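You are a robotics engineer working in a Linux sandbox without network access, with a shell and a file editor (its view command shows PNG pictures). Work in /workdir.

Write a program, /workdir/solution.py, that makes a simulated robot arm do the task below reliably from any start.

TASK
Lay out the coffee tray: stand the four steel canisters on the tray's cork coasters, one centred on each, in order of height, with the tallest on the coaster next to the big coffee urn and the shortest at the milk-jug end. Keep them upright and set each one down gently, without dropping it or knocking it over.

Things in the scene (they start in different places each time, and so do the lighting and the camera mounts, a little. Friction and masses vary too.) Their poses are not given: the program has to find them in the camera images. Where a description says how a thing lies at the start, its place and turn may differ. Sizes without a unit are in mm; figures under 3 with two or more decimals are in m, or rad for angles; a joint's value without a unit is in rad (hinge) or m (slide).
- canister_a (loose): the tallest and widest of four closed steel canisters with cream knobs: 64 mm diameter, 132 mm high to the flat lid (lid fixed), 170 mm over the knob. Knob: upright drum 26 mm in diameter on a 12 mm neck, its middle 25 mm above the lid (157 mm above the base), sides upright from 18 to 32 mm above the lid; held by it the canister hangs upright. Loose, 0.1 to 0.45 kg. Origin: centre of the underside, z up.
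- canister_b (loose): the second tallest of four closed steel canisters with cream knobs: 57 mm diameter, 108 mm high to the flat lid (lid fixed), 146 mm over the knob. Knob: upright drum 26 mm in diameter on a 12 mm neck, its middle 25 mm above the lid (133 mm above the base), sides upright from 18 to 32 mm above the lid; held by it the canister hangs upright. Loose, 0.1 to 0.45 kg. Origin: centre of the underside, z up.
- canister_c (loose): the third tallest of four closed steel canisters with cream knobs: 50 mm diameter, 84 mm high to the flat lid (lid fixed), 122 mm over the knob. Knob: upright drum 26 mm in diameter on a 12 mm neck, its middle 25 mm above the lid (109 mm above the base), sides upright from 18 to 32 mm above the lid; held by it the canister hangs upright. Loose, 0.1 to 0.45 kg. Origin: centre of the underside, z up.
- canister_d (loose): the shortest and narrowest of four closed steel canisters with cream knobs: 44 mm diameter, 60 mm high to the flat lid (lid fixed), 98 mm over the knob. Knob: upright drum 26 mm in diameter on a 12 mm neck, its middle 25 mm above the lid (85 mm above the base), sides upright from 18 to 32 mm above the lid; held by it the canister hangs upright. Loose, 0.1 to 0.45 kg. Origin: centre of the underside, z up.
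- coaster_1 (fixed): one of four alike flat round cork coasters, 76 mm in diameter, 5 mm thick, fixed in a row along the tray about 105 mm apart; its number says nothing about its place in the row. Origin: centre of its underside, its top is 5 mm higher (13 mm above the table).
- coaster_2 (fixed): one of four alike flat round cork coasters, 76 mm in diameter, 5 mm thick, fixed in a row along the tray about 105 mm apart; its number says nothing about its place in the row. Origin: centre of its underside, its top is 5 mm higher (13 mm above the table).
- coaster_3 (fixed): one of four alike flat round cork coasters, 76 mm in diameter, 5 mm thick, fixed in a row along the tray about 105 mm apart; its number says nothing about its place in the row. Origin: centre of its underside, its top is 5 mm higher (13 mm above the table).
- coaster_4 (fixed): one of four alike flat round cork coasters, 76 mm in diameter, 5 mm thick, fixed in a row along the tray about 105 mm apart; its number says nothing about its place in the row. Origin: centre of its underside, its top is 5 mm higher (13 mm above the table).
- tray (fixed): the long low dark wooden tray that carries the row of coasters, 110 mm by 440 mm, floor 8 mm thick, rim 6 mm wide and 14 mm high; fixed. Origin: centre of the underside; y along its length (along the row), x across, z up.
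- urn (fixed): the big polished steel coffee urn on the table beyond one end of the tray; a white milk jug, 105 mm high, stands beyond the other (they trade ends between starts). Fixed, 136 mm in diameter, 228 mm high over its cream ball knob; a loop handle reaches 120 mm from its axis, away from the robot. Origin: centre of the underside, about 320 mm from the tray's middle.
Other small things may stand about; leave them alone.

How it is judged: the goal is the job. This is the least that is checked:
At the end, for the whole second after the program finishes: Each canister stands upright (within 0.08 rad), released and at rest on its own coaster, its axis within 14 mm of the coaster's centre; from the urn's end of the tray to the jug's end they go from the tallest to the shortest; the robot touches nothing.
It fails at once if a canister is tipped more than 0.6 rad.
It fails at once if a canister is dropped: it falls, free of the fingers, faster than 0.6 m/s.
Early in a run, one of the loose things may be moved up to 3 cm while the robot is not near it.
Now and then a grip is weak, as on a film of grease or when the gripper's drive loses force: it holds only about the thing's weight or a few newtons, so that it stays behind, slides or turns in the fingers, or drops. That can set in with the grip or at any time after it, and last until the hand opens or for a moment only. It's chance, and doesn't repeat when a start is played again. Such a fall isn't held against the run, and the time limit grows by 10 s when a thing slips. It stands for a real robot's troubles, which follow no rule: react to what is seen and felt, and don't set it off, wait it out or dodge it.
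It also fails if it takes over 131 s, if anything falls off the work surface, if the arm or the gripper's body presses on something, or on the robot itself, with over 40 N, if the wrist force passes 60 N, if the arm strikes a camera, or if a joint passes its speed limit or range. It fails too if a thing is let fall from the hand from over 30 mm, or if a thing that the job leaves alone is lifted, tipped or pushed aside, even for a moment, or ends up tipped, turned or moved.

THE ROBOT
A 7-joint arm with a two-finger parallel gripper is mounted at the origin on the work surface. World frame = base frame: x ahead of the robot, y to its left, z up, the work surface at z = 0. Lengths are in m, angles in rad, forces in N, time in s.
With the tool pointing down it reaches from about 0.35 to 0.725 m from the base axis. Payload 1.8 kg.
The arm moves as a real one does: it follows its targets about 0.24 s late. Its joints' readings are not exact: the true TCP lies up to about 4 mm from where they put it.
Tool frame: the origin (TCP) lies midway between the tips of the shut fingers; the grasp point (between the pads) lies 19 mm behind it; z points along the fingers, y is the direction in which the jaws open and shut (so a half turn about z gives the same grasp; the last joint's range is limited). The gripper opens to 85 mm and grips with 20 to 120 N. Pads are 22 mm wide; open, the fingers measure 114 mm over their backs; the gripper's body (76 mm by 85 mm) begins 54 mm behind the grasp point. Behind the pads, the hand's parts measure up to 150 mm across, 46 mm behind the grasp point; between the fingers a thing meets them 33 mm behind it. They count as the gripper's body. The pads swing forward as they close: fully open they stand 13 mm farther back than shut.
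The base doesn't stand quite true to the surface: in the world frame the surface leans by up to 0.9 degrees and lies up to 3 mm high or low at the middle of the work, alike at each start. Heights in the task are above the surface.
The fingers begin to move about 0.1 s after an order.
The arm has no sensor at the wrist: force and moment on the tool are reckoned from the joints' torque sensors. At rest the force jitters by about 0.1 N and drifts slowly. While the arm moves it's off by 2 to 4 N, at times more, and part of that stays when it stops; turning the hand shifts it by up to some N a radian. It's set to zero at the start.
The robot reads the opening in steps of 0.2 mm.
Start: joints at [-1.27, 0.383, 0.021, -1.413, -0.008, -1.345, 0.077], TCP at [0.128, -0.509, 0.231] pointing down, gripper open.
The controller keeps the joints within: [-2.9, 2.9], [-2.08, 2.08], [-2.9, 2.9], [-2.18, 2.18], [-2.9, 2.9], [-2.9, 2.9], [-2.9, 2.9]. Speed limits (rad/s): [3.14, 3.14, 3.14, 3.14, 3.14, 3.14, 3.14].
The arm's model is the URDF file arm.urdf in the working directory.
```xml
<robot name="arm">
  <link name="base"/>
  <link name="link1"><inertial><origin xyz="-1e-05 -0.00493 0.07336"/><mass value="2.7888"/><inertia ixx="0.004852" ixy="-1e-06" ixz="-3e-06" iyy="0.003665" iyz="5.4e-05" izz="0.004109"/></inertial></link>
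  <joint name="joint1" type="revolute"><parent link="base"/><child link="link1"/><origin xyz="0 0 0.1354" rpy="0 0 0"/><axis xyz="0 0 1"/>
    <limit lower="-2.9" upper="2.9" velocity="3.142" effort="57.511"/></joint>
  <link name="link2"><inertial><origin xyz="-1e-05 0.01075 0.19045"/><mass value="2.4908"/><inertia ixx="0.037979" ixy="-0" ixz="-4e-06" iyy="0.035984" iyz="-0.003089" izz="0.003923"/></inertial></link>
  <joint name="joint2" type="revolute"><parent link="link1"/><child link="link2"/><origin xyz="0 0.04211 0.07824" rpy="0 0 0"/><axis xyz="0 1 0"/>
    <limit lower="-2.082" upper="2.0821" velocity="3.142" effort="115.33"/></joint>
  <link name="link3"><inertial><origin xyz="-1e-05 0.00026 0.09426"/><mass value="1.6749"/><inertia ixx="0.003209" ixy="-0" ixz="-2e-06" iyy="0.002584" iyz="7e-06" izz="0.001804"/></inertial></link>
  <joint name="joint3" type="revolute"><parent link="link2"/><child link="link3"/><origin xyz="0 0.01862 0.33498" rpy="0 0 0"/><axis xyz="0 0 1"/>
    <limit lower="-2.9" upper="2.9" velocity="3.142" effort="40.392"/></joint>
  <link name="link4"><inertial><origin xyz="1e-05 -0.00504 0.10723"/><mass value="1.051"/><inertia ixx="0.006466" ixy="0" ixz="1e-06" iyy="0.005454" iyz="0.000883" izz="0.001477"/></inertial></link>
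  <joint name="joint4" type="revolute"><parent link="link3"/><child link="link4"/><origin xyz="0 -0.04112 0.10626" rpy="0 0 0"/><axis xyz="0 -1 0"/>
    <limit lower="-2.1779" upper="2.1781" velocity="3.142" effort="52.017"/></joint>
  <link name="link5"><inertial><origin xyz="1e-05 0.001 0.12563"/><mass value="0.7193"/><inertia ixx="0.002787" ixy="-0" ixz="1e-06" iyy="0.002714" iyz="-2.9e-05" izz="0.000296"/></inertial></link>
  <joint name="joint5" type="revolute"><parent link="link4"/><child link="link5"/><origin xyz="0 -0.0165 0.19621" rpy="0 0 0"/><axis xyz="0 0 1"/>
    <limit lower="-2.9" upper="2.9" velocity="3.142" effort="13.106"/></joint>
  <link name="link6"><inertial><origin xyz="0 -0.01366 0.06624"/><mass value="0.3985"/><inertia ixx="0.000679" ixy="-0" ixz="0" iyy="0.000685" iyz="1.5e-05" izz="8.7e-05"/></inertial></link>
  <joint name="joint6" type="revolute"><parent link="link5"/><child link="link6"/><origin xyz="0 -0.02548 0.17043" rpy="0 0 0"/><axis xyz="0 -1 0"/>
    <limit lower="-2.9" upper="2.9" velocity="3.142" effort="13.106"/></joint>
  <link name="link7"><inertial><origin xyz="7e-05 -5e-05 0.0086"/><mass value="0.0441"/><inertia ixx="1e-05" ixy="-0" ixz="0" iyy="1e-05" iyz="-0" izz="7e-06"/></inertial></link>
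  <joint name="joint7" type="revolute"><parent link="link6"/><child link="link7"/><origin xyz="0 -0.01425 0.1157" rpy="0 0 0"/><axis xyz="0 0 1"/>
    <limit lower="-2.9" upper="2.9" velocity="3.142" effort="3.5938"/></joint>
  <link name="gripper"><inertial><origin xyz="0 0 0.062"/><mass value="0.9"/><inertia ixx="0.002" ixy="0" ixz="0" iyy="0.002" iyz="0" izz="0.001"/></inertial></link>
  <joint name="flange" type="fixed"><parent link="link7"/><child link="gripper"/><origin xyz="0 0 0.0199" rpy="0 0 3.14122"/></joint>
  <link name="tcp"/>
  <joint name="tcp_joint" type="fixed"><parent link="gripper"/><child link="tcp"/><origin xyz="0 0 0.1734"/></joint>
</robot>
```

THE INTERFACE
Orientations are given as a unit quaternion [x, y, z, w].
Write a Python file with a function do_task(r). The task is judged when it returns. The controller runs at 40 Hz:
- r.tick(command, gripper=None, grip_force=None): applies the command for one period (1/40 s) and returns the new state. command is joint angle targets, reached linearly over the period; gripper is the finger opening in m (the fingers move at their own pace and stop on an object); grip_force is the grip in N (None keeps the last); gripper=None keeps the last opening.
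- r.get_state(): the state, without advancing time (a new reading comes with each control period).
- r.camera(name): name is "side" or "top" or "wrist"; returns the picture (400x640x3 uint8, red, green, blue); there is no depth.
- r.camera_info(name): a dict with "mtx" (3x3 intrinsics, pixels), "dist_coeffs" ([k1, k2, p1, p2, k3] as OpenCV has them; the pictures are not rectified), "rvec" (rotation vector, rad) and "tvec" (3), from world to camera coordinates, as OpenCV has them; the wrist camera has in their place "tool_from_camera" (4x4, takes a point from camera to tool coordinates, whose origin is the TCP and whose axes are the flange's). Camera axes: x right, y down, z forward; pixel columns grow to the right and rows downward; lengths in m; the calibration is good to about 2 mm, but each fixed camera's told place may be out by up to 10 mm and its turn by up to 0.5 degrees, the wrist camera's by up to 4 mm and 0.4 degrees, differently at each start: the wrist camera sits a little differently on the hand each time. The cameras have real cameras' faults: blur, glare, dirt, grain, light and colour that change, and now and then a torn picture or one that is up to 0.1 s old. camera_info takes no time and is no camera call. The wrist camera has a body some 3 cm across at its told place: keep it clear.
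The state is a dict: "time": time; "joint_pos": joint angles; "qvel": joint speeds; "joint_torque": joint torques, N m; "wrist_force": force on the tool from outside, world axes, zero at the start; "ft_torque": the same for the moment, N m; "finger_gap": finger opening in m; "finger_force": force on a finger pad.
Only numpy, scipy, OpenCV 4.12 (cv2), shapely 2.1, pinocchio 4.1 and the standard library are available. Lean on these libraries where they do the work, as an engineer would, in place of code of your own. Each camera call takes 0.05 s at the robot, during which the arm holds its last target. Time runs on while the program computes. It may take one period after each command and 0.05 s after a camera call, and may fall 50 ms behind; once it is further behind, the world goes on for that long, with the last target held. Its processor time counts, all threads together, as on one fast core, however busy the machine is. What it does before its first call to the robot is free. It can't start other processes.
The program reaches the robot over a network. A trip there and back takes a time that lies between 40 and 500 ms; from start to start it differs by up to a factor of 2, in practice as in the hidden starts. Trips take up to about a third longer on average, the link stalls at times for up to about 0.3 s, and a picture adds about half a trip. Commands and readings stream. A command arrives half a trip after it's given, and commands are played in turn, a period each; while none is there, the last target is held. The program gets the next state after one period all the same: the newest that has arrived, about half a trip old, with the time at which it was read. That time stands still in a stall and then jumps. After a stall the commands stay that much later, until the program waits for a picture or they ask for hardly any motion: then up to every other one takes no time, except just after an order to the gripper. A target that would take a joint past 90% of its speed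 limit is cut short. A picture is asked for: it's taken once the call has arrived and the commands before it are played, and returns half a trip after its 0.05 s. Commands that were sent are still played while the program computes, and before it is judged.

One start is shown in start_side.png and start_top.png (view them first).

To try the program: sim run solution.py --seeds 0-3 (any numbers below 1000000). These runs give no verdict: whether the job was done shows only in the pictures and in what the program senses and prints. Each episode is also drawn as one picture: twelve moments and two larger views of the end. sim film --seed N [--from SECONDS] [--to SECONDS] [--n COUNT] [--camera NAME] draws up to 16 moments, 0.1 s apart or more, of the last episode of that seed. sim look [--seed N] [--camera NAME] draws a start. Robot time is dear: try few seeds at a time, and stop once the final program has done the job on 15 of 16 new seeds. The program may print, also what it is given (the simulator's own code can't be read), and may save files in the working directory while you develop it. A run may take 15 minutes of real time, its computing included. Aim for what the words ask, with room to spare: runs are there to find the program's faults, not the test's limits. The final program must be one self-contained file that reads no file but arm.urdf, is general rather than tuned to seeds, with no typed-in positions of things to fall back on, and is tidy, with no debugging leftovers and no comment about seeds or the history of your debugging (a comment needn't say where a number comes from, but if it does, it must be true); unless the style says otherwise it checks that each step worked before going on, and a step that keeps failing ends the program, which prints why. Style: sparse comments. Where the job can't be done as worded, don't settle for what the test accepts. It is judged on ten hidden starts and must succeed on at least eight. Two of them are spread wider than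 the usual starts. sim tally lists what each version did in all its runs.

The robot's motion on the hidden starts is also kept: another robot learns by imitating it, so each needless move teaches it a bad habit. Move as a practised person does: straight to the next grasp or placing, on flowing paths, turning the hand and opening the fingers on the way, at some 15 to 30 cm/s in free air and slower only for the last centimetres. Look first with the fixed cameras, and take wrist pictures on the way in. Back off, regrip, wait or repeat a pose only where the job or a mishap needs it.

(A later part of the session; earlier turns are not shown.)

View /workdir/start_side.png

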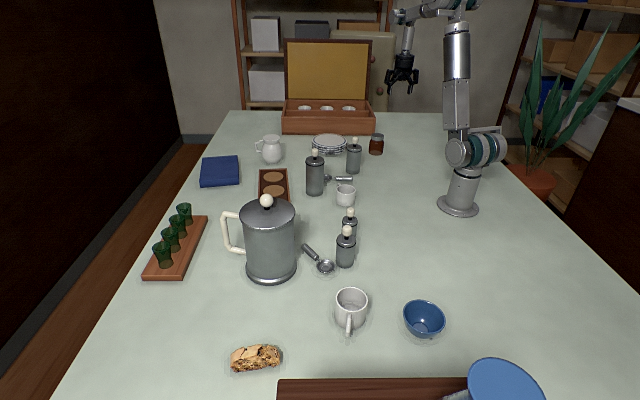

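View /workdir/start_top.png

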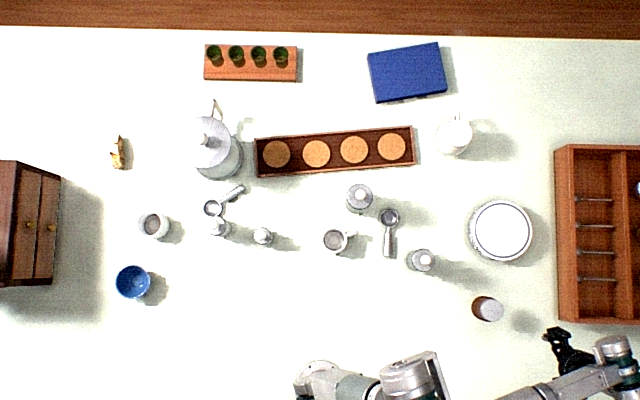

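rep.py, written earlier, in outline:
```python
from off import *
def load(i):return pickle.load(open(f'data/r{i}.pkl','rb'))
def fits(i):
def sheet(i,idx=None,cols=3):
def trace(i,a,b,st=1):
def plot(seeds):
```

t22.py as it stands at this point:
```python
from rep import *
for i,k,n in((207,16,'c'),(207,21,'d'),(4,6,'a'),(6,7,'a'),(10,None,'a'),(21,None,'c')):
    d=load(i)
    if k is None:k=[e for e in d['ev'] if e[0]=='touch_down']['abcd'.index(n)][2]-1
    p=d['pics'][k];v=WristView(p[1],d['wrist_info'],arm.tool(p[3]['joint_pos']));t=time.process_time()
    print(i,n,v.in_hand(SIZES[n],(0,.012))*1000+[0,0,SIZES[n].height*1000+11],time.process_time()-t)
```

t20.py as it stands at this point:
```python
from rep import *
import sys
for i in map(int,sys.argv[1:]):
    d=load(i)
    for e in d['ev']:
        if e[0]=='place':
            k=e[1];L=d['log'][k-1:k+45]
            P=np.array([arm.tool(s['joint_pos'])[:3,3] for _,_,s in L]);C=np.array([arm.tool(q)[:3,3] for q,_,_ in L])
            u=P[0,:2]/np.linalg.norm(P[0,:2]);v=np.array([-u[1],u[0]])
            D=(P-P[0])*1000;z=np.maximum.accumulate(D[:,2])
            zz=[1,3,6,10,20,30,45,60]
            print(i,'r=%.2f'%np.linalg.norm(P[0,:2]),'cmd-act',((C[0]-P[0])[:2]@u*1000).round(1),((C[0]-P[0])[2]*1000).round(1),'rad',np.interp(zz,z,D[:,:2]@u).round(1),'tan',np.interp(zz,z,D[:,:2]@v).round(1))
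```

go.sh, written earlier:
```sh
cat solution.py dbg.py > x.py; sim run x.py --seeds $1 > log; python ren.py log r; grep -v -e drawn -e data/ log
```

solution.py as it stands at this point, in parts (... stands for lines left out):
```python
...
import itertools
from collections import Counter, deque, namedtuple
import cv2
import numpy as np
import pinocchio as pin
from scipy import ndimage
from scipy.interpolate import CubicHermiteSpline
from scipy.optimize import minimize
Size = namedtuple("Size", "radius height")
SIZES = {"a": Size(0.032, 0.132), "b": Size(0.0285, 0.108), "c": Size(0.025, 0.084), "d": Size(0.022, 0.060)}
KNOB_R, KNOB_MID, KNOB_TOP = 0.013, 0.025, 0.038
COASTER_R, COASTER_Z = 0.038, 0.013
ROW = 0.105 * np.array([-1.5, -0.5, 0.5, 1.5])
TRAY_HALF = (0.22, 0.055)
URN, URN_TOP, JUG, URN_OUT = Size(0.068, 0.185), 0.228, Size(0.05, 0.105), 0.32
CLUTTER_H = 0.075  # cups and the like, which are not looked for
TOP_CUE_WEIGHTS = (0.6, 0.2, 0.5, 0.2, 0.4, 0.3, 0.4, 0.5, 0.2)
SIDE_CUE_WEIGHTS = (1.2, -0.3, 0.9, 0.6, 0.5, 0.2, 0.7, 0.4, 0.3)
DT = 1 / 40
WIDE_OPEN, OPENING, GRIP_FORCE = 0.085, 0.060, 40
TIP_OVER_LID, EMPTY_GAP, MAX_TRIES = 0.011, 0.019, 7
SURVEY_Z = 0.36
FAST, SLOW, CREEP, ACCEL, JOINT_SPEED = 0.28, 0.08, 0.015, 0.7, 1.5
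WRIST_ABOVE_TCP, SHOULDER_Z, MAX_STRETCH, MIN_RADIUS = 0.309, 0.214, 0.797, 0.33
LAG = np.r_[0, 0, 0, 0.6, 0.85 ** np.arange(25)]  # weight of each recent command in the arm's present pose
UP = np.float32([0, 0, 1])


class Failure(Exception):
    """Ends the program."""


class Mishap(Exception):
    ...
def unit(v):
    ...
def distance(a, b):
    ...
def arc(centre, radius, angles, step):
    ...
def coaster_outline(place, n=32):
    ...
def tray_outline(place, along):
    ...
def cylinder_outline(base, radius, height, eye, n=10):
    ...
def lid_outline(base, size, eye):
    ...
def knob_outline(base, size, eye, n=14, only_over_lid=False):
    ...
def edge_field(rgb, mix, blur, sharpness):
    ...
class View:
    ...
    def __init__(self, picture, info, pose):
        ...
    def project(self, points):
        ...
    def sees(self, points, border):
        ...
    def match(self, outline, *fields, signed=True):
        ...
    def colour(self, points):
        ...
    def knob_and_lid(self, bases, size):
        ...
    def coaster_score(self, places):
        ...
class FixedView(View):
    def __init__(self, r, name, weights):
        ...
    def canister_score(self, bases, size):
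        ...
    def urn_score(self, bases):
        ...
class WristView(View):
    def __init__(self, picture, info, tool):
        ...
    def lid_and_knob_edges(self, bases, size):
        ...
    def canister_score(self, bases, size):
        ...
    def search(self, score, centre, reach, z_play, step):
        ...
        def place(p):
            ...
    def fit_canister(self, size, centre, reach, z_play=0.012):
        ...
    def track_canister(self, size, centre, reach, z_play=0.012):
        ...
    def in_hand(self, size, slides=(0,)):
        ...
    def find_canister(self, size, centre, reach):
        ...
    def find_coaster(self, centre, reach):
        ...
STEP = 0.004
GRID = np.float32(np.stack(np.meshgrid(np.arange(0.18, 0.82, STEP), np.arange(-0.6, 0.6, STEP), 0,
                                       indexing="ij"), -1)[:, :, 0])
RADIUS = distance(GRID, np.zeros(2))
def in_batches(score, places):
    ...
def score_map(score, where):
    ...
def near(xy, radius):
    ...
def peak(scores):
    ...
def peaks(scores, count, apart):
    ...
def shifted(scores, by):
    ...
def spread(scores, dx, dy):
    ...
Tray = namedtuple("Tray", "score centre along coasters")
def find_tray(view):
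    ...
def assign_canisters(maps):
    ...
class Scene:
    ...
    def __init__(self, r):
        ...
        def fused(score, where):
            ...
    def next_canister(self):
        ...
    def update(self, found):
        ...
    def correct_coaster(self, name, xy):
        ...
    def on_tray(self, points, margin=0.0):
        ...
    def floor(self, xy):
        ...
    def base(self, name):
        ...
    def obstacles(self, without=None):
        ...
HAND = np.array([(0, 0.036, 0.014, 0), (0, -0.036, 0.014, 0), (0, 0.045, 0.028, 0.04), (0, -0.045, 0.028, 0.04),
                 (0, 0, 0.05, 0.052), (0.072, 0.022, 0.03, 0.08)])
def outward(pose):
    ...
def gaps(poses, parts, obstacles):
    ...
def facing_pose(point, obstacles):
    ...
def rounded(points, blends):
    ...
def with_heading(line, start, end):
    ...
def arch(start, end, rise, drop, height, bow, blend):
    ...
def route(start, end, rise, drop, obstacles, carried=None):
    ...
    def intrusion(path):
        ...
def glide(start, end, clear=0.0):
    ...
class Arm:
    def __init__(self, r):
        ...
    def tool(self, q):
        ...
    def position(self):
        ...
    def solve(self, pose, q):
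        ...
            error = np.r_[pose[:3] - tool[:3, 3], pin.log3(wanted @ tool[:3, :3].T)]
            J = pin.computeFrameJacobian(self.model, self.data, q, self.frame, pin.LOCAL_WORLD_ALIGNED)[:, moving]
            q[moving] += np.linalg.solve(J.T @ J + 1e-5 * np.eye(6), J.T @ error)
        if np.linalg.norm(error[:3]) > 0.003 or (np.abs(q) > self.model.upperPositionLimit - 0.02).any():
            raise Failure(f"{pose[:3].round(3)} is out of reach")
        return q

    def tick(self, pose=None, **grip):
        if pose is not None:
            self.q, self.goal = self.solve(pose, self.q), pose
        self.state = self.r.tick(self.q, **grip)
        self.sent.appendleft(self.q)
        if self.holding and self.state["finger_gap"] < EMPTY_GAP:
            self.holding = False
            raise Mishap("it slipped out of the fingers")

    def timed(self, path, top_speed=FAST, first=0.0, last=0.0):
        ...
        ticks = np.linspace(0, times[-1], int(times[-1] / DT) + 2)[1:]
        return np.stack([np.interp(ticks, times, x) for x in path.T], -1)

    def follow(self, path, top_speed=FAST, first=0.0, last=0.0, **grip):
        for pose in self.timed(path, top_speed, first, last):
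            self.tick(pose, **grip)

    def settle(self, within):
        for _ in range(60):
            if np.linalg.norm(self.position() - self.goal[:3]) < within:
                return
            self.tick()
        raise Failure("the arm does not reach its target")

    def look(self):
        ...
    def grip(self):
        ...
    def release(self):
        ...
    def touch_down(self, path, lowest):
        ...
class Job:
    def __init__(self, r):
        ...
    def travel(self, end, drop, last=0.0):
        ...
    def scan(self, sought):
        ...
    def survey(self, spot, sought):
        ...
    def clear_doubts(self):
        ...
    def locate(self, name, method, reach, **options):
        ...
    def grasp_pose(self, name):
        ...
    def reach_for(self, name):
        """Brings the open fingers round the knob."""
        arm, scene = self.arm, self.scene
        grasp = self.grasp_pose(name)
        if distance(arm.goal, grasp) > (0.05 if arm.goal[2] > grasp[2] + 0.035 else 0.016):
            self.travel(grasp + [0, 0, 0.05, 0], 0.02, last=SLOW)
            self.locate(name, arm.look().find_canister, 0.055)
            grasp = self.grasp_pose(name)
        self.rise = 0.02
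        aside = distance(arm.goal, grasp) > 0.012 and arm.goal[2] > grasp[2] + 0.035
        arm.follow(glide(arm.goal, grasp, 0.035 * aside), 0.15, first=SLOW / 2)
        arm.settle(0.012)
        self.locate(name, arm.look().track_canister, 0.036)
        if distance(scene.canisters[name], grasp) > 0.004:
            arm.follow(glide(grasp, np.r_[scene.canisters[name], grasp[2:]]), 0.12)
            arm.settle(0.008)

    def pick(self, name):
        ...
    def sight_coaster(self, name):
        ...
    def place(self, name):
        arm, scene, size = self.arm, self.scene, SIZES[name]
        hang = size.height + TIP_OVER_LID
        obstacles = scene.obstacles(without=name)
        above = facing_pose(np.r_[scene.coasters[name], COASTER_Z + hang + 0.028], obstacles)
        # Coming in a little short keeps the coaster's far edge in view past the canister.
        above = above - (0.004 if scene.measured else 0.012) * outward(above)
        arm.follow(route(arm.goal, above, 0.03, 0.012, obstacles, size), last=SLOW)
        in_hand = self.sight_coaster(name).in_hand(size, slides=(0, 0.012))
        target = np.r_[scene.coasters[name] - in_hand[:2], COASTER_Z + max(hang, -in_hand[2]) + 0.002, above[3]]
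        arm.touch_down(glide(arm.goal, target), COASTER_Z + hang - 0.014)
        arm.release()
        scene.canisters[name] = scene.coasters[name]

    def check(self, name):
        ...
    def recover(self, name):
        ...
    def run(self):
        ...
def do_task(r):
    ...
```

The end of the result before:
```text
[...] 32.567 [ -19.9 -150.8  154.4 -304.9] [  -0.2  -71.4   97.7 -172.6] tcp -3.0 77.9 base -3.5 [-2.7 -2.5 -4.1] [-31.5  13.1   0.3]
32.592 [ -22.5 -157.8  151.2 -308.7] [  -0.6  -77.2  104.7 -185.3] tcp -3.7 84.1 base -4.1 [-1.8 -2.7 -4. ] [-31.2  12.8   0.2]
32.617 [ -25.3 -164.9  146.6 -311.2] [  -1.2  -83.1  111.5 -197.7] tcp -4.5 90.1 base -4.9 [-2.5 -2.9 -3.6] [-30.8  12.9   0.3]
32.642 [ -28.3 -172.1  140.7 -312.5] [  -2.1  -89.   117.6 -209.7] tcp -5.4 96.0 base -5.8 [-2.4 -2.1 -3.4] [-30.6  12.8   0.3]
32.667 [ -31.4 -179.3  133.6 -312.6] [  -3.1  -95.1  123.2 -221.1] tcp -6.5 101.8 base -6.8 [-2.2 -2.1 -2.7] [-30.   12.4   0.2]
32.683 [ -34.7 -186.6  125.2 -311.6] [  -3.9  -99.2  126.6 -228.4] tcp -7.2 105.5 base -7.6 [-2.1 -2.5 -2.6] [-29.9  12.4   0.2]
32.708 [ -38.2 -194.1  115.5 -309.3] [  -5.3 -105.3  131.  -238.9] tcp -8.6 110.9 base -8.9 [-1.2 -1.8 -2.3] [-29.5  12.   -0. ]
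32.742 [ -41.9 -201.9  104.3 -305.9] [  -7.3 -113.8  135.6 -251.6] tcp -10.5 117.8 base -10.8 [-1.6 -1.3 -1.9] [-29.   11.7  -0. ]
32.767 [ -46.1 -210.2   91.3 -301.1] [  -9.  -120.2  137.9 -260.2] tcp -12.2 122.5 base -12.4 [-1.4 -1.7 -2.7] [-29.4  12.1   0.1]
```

```bash
cd /workdir && cat > exp.py <<'E'

import pickle
def do_task(r):
    arm=Arm(r);out=[]
    def up(kind,p,base):
        path=glide(arm.goal,base+[0,0,0.09,0]);poses=arm.timed(path);L=[]
        q0=arm.q.copy();sg=np.sign(arm.solve(poses[8],arm.q)-q0)*[0,1,0,1,0,1,0]
        if kind=='slow':
            z=np.r_[0.5*p*(np.arange(1,400)*DT)**2];z=z[z<0.012];poses=np.r_[[arm.goal+[0,0,h,0] for h in z],[arm.goal+[0,0,z[-1]+0.002*k,0] for k in range(1,35)]]
        for k,pose in enumerate(list(poses)+[poses[-1]]*4):
            arm.q,arm.goal=arm.solve(pose,arm.q),pose;q=arm.q.copy()
            if kind=='off':q=q+sg*np.array([0,p[0],0,p[1],0,p[2],0])*1e-3*np.exp(-k*DT/p[3])
            arm.state=r.tick(q);L.append((q,arm.state))
        return L
    V=[('none',0),('slow',0.06),('pre',0.002),('pre',0.004),('off',(10,10,10,.2)),('off',(8,8,0,.2)),('off',(8,6,-8,.2)),('off',(10,10,10,.1)),('off',(6,4,-6,.3)),('off',(0,0,-20,.25))]
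    for rad,z in((0.44,0.143),(0.53,0.11),(0.63,0.08)):
        b=-1.35;base=np.array([rad*np.cos(b),rad*np.sin(b),z,b])
        arm.follow(glide(arm.goal,base+[0,0,0.09,0]))
        for kind,p in V:
            if arm.state['time']>122:break
            arm.follow(glide(arm.goal,base),0.15);L0=[]
            for k in range(44):
                arm.tick(base+[0,0,p,0] if kind=='pre' and k>=18 else None);L0.append((arm.q,arm.state))
            out.append((rad,kind,p,L0,up(kind,p,base)))
    pickle.dump(out,open('data/exp.pkl','wb'))
E
cat solution.py exp.py > x.py; sim run x.py --seeds 100 | tail -3
cat > t22.py <<'E'
from rep import *
np.set_printoptions(linewidth=220,suppress=True)
for rad,kind,p,L0,L in pickle.load(open('data/exp.pkl','rb')):
    T0=arm.tool(L0[-1][1]['joint_pos']);u=np.r_[T0[:2,3]/np.linalg.norm(T0[:2,3]),0]
    B=np.array([(arm.tool(s['joint_pos'])@[0,0,.08,1]-T0@[0,0,.08,1])[:3]*1000 for q,s in L]);z=np.maximum.accumulate(B[:,2]);m=z<50
    Tm=arm.tool(L0[24][1]['joint_pos']);t=np.array([s['time'] for q,s in L])
    print(rad,kind,p,'min %.1f max %.1f'%((B@u)[m].min(),(B@u)[m].max()),np.interp([1,3,6,10,20,30,45],z,B@u).round(1),'t30 %.2f'%(np.interp(30,z,t)-L0[-1][1]['time']),'wait moved',(((T0-Tm)[:3,3]@u*1000).round(1),((T0-Tm)[2,3]*1000).round(1)) if kind=='pre' else '')
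E
python t22.py
```

```text
  peaks (forces smoothed over 0.04 s; joint_speed as a share of its limit): {'wrist_N': 1.13, 'joint_speed': 0.18}
seed 100 drawn, picture: /workdir/pics/film_77_100.png
1 run
0.44 none 0 min -2.9 max 0.2 [-1.7 -2.6 -2.9 -2.6 -1.2 -0.2  0.2] t30 0.64 wait moved 
0.44 slow 0.06 min -3.0 max 0.1 [-3.  -2.3 -1.4 -0.8 -0.2  0.   0.1] t30 1.18 wait moved 
0.44 pre 0.002 min -0.2 max 1.9 [0.1 0.5 0.6 0.7 1.2 1.5 1.9] t30 0.61 wait moved (np.float64(-1.2), np.float64(0.0))
0.44 pre 0.004 min 0.2 max 1.8 [0.7 0.7 0.7 0.7 1.  1.4 1.7] t30 0.62 wait moved (np.float64(-0.9), np.float64(2.0))
0.44 off (10, 10, 10, 0.2) min -1.3 max 0.3 [-0.8 -1.3 -1.  -0.6 -0.1  0.3  0.3] t30 0.64 wait moved 
0.44 off (8, 8, 0, 0.2) min -0.3 max 0.9 [-0.2 -0.2  0.1  0.4  0.8  0.9  0.8] t30 0.63 wait moved 
0.44 off (8, 6, -8, 0.2) min -0.0 max 1.3 [0.4 0.4 0.7 0.9 1.3 1.1 0.9] t30 0.63 wait moved 
0.44 off (10, 10, 10, 0.1) min -1.6 max 0.1 [-1.1 -1.6 -1.5 -1.2 -0.6 -0.2  0.1] t30 0.62 wait moved 
0.44 off (6, 4, -6, 0.3) min -0.1 max 1.3 [ 0.  -0.1  0.1  0.6  1.2  1.3  1.2] t30 0.62 wait moved 
0.44 off (0, 0, -20, 0.25) min -0.0 max 1.8 [1.3 1.  0.9 1.1 1.5 1.5 1.2] t30 0.65 wait moved 
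0.53 none 0 min -4.4 max -0.0 [-4.  -4.1 -4.3 -4.2 -2.2 -0.6 -0.5] t30 0.65 wait moved 
0.53 slow 0.06 min -3.2 max 0.1 [-3.1 -2.4 -1.5 -0.8 -0.2  0.1  0.1] t30 1.39 wait moved 
0.53 pre 0.002 min -1.3 max 1.0 [-1.3 -1.1 -0.8 -0.5  0.2  0.8  1.1] t30 0.61 wait moved (np.float64(-0.8), np.float64(-0.2))
0.53 pre 0.004 min 0.4 max 2.4 [0.8 1.3 1.3 1.3 1.6 2.  2.4] t30 0.62 wait moved (np.float64(-1.5), np.float64(0.9))
0.53 off (10, 10, 10, 0.2) min -1.8 max 0.3 [-1.3 -1.8 -1.6 -1.1 -0.3  0.2  0.3] t30 0.64 wait moved 
0.53 off (8, 8, 0, 0.2) min -0.4 max 0.9 [-0.3 -0.4 -0.1  0.3  0.7  0.9  0.8] t30 0.62 wait moved 
0.53 off (8, 6, -8, 0.2) min -0.0 max 1.3 [0.3 0.3 0.5 0.8 1.2 1.3 1. ] t30 0.62 wait moved 
0.53 off (10, 10, 10, 0.1) min -2.8 max 0.1 [-2.5 -2.7 -2.3 -1.7 -0.9 -0.3  0.1] t30 0.63 wait moved 
0.53 off (6, 4, -6, 0.3) min -0.1 max 1.4 [ 0.1 -0.1  0.1  0.5  1.1  1.4  1.3] t30 0.62 wait moved 
0.53 off (0, 0, -20, 0.25) min -0.0 max 1.8 [1.4 0.9 0.7 1.  1.3 1.6 1.4] t30 0.68 wait moved 
0.63 none 0 min -4.6 max 0.0 [-4.1 -4.6 -4.5 -3.8 -2.  -1.  -0.6] t30 0.64 wait moved 
0.63 slow 0.06 min -3.2 max 0.1 [-3.1 -2.6 -1.7 -1.2 -0.3 -0.   0.1] t30 1.19 wait moved 
0.63 pre 0.002 min -0.9 max 1.6 [-0.9 -0.8 -0.5 -0.2  0.4  1.   1.5] t30 0.63 wait moved (np.float64(-1.0), np.float64(-0.0))
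0.63 pre 0.004 min -0.1 max 2.8 [1.  1.5 1.6 1.6 1.9 2.4 2.8] t30 0.61 wait moved (np.float64(-1.8), np.float64(0.0))
0.63 off (10, 10, 10, 0.2) min -2.9 max 0.5 [-2.4 -2.9 -2.6 -1.9 -0.6  0.1  0.5] t30 0.61 wait moved 
0.63 off (8, 8, 0, 0.2) min -0.7 max 1.0 [-0.5 -0.7 -0.4  0.   0.5  1.   0.9] t30 0.62 wait moved 
0.63 off (8, 6, -8, 0.2) min -0.0 max 1.4 [0.2 0.1 0.3 0.6 1.1 1.4 1.1] t30 0.62 wait moved 
0.63 off (10, 10, 10, 0.1) min -2.6 max 0.3 [-2.2 -2.5 -2.2 -1.8 -0.9 -0.2  0.3] t30 0.62 wait moved 
0.63 off (6, 4, -6, 0.3) min -0.5 max 1.4 [-0.1 -0.5 -0.4 -0.   0.8  1.3  1.3] t30 0.67 wait moved 
0.63 off (0, 0, -20, 0.25) min -0.4 max 2.1 [ 0.9  0.2 -0.3 -0.4  0.5  1.2  1.1] t30 0.64 wait moved
```

```bash
cd /workdir && cat > t23.py <<'E'
from rep import *
import sys
for i in map(int,sys.argv[1:]):
    d=load(i);ev=d['ev'];row=[]
    for n,e in enumerate(ev):
        if e[0]=='grip':
            pre=[x for x in ev[:n] if x[0]=='fit'][-1]
            post=[x for x in ev[n:] if x[0]=='fit'][:2]
            if len(post)<2:continue
            hand=post[1] if post[1][6]>post[0][6]+.12 else post[0]
            pl=[x for x in ev[n:] if x[0]=='touch_down']
            T=arm.tool(d['log'][hand[1]-1][2]['joint_pos']);y=T[:3,1]
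            car=[x for x in ev[n:] if x[0]=='fit' and pl and x[1]==pl[0][1] and abs(x[4]-.004)<1e-6]
            cb=(car[0][5]-car[0][7])@arm.tool(d['log'][car[0][1]-1][2]['joint_pos'])[:3,1]*1000 if car else np.nan
            row.append('pre %5.1f hand %5.1f carried %5.1f |'%((pre[5]-hand[7])@y*1000,(hand[5]-hand[7])@y*1000,cb))
    print(i,*row)
E
python t23.py 3 4 5 6 7 8 9 10 11 15 21 100 101 102 103 104 105 207
python -c "
from rep import *
d=load(9);print([(e[0],e[2]) for e in d['ev'] if e[0] in('grip','pick')]);sheet(9,range(4,10))"
```

View /workdir/pics/a.png

```text
3 pre   0.3 hand  -0.3 carried   nan | pre   0.7 hand   1.0 carried   nan | pre   1.0 hand   0.4 carried   nan | pre  -0.1 hand  -0.1 carried   nan |
4 pre  -3.5 hand 110.6 carried   nan | pre -15.8 hand -17.2 carried   nan | pre -15.8 hand -16.5 carried   nan | pre -143.0 hand   0.7 carried   nan | pre 248.2 hand   1.1 carried   nan | pre -249.2 hand  -0.2 carried   nan |
5 pre  -3.0 hand -91.1 carried   nan | pre -17.4 hand   0.9 carried   nan | pre  99.4 hand   1.4 carried   nan | pre -352.3 hand   0.7 carried   nan |
6 pre  -0.6 hand 135.3 carried   nan | pre  -1.6 hand 122.6 carried   nan | pre 251.5 hand   1.9 carried   nan | pre  44.3 hand   1.3 carried   nan |
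7 pre  -0.7 hand 118.9 carried   nan | pre  -4.2 hand 114.2 carried   nan | pre -279.6 hand  -0.6 carried   nan | pre 171.7 hand  -0.7 carried   nan |
8 pre   0.3 hand  -1.0 carried   nan | pre   1.6 hand  -0.1 carried   nan | pre  -0.3 hand  -0.2 carried   nan | pre  -0.7 hand  -0.9 carried   nan | pre   1.3 hand   0.6 carried   nan |
9 pre  14.0 hand  15.1 carried   nan | pre  -0.2 hand   0.4 carried   nan | pre  -0.6 hand   1.5 carried   nan | pre  -0.6 hand   1.4 carried   nan | pre  -0.2 hand  -0.2 carried   nan | pre   0.8 hand   0.7 carried   nan |
10 pre   0.6 hand 130.5 carried   nan | pre  -1.2 hand  63.9 carried   nan | pre   1.5 hand   0.8 carried   nan | pre  -0.2 hand  -0.4 carried   nan |
11 pre  -0.1 hand   1.4 carried   nan | pre  -0.6 hand   1.1 carried   nan | pre  -0.2 hand   1.0 carried   nan | pre   0.2 hand   1.3 carried   nan |
15 pre  -0.6 hand -62.7 carried   nan | pre  -0.5 hand  68.2 carried   nan | pre  -1.8 hand  -3.0 carried   nan | pre  -1.1 hand  -3.4 carried   nan |
21 pre  -2.3 hand  45.6 carried   nan | pre   0.0 hand  -0.3 carried   nan | pre  -0.3 hand   0.7 carried   nan | pre  -0.2 hand   0.2 carried   nan |
100 pre  -2.8 hand 111.9 carried   nan | pre  -1.0 hand  -0.4 carried   nan | pre  -0.4 hand  -0.0 carried   nan | pre  -1.4 hand  -0.4 carried   nan |
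101 pre   0.3 hand   0.5 carried   nan | pre   1.4 hand   1.5 carried   nan | pre   1.2 hand   1.3 carried   nan | pre  -1.8 hand  -1.8 carried   nan |
102 pre  -2.3 hand   0.0 carried   nan | pre   0.3 hand  -0.2 carried   nan | pre  -3.3 hand  -0.2 carried   nan | pre  -0.4 hand  -0.6 carried   nan |
103 pre   0.1 hand   2.1 carried   nan | pre   0.4 hand   2.0 carried   nan | pre  -0.4 hand   2.0 carried   nan | pre   0.8 hand   1.6 carried   nan |
104 pre  -2.0 hand  92.5 carried   nan | pre  -0.4 hand  -0.9 carried   nan | pre   1.4 hand  -0.7 carried   nan | pre  -2.9 hand  -1.4 carried   nan |
105 pre  -1.0 hand   2.1 carried   nan | pre   1.1 hand   0.7 carried   nan | pre   0.3 hand   1.9 carried   nan | pre  -1.0 hand   0.9 carried   nan |
207 pre  -0.7 hand  -1.8 carried   nan | pre   0.8 hand  -0.0 carried   nan | pre   0.7 hand   0.1 carried   nan | pre  -1.0 hand  -0.0 carried   nan |
[('pick', 4), ('grip', 6), ('pick', 8), ('grip', 9), ('pick', 12), ('grip', 14), ('pick', 17), ('grip', 19), ('pick', 22), ('grip', 24), ('pick', 26), ('grip', 27)]
```

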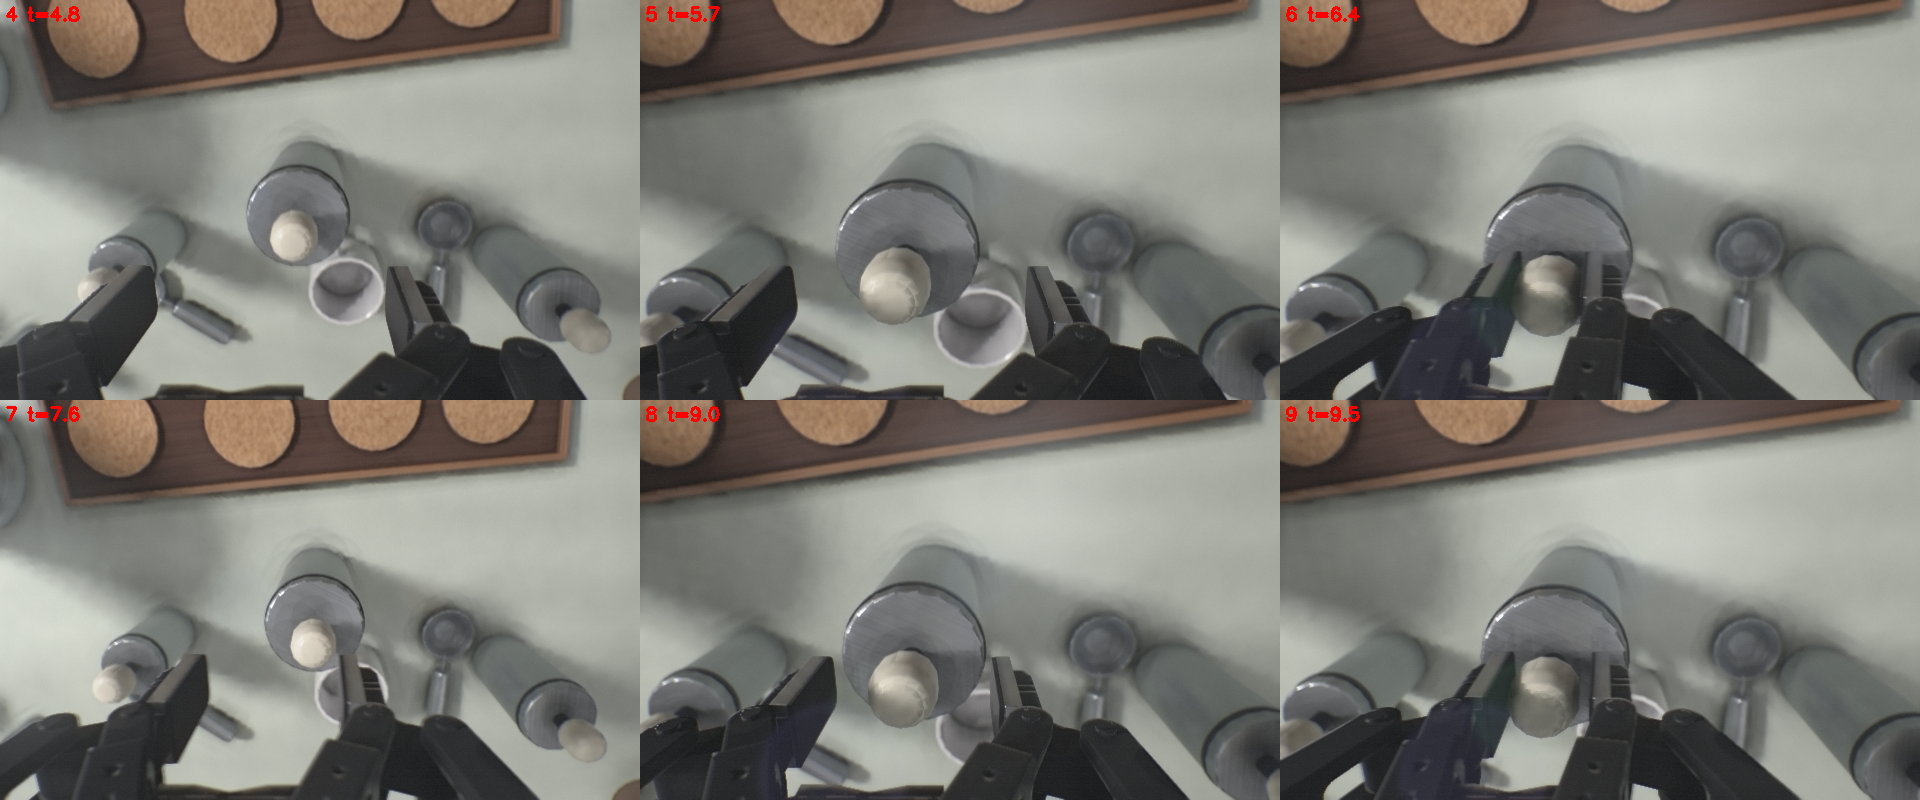

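```bash
cd /workdir && cp solution.py v11.py && cat > e.py <<'E'
exec(open('ed.py').read())
rep('''UP = np.float32''','''HEAD_START = np.array([0, 0.012, 0, 0.012, 0, 0, 0])
UP = np.float32''')
rep('def tick(self, pose=None, **grip):','def tick(self, pose=None, lead=0, **grip):')
rep('self.r.tick(self.q, **grip)','self.r.tick(self.q + lead, **grip)')
rep('''    def settle(self, within):''','''    def carry(self, path):
        # Friction holds shoulder and elbow longer than the wrist; without a head start the load swings inward.
        lead = HEAD_START * np.sign(self.solve(path[3], self.q) - self.q)
        for pose in self.timed(path, last=SLOW):
            self.tick(pose, lead)
            lead *= 0.88

    def settle(self, within):''')
rep('arm.follow(route(arm.goal, above, 0.03, 0.012, obstacles, size), last=SLOW)','arm.carry(route(arm.goal, above, 0.05, 0.012, obstacles, size))')
rep('''        if distance(scene.canisters[name], grasp) > 0.004:
''','''        miss = scene.canisters[name] - grasp[:2]
        if np.hypot(*miss) > 0.004 or abs(miss @ [-np.sin(grasp[3]), np.cos(grasp[3])]) > 0.0025:
''')
save()
E
python e.py && bash go.sh 3,9,4 && sim tally | tail -1
sed -i 's/^            P=.*/            P=np.array([(arm.tool(s["joint_pos"])@[0,0,.11,1])[:3] for _,_,s in L]);C=P/; s/45,60\]/45,60,75]/; s/k+45/k+55/' t20.py; python t20.py 3 9 4
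```

```text
seed 3: ran (39.99 s, 2.65 s of it while the program computed)
  peaks (forces smoothed over 0.04 s; joint_speed as a share of its limit): {'wrist_N': 9.74, 'joint_speed': 0.29}
  printed:
    canister a stands 1.9 mm from its coaster's centre
    canister b stands 1.0 mm from its coaster's centre
    canister c stands 1.2 mm from its coaster's centre
    canister d stands 1.5 mm from its coaster's centre
seed 9: ran (38.06 s, 2.52 s of it while the program computed)
  peaks (forces smoothed over 0.04 s; joint_speed as a share of its limit): {'wrist_N': 11.78, 'joint_speed': 0.28}
  printed:
    canister a stands 2.0 mm from its coaster's centre
    canister b stands 2.5 mm from its coaster's centre
    canister c stands 1.8 mm from its coaster's centre
    canister d stands 2.2 mm from its coaster's centre
seed 4: ran (38.62 s, 2.37 s of it while the program computed)
  peaks (forces smoothed over 0.04 s; joint_speed as a share of its limit): {'wrist_N': 10.34, 'joint_speed': 0.29}
  printed:
    canister a: its knob is at the edge of the pads
    canister a stands 1.8 mm from its coaster's centre
    canister b stands 1.7 mm from its coaster's centre
    canister c stands 1.6 mm from its coaster's centre
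    canister d stands 3.9 mm from its coaster's centre
3 run
The program as it stands hasn't run.
3 r=0.41 cmd-act 0.0 0.0 rad [ 0.1 -0.2 -0.4 -0.   1.2  1.5  1.1  2.2  9.1] tan [ 0.9  0.9  0.8  0.6  1.   0.8  0.5 -0.8 -9.7]
3 r=0.43 cmd-act 0.0 0.0 rad [-0.4 -0.6  0.3  1.2  1.8  1.4  1.   4.1 13.4] tan [ 1.2  0.5 -0.1  0.1 -0.6 -0.3 -0.9 -0.2  5.4]
3 r=0.51 cmd-act 0.0 0.0 rad [-0.5 -0.7 -0.1  0.6  1.3  1.4  1.3  5.7 18.3] tan [ 0.1 -0.1 -0.6 -0.7 -0.9 -1.1 -1.2 -1.  -2.9]
3 r=0.63 cmd-act 0.0 0.0 rad [-0.1 -0.1  0.3  1.   1.5  1.5  1.   0.5  0.1] tan [ 0.6  0.9  0.7  0.4  0.2  0.2 -0.2 -0.4 -0.4]
9 r=0.53 cmd-act 0.0 0.0 rad [-0.8 -1.3 -1.7 -1.4 -0.2  0.5  0.7  1.6  7.6] tan [ 0.7  1.   0.3 -0.2 -0.2 -0.5 -0.5 -0.   3.7]
9 r=0.49 cmd-act 0.0 0.0 rad [-0.6 -0.6  0.2  1.2  2.2  2.2  1.7  1.6  5.1] tan [ 1.6  1.  -0.3 -0.4 -1.3 -2.2 -1.  -0.9 11.7]
9 r=0.49 cmd-act 0.0 0.0 rad [-0.5 -0.7 -0.1  0.7  1.5  1.5  1.2  1.6  4.6] tan [ -0.2  -0.3  -0.2  -0.3  -0.3  -0.5  -0.8  -4.7 -16.8]
9 r=0.46 cmd-act 0.0 0.0 rad [-0.2 -0.4  0.2  0.9  1.3  1.1  0.5 -0.2 -1.7] tan [  0.1   0.   -0.1  -0.1  -0.1  -0.4  -0.1  -3.4 -15.8]
4 r=0.46 cmd-act 0.0 0.0 rad [ 0.2  0.2  0.1  0.1  0.8  1.1  1.   4.3 13.9] tan [1.1 1.4 1.2 1.1 0.7 0.4 0.3 0.4 1. ]
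4 r=0.46 cmd-act 0.0 0.0 rad [-0.5 -0.8 -0.3  0.4  1.3  1.3  0.9  2.8  9.6] tan [  1.    1.2   1.    0.8   0.6   0.8   0.4  -2.5 -11.4]
4 r=0.45 cmd-act 0.0 0.0 rad [-0.3 -0.5  0.1  1.1  1.8  1.5  1.1  1.2  3.9] tan [ 0.6  0.1 -0.5 -0.6 -0.5 -0.4 -0.6  1.9 14.4]
4 r=0.52 cmd-act 0.0 0.0 rad [-0.4 -0.7 -0.5  0.1  1.   1.2  0.9  0.9  2.2] tan [  1.2   1.5   1.2   0.6   1.    1.    0.3  -3.  -15.9]
```

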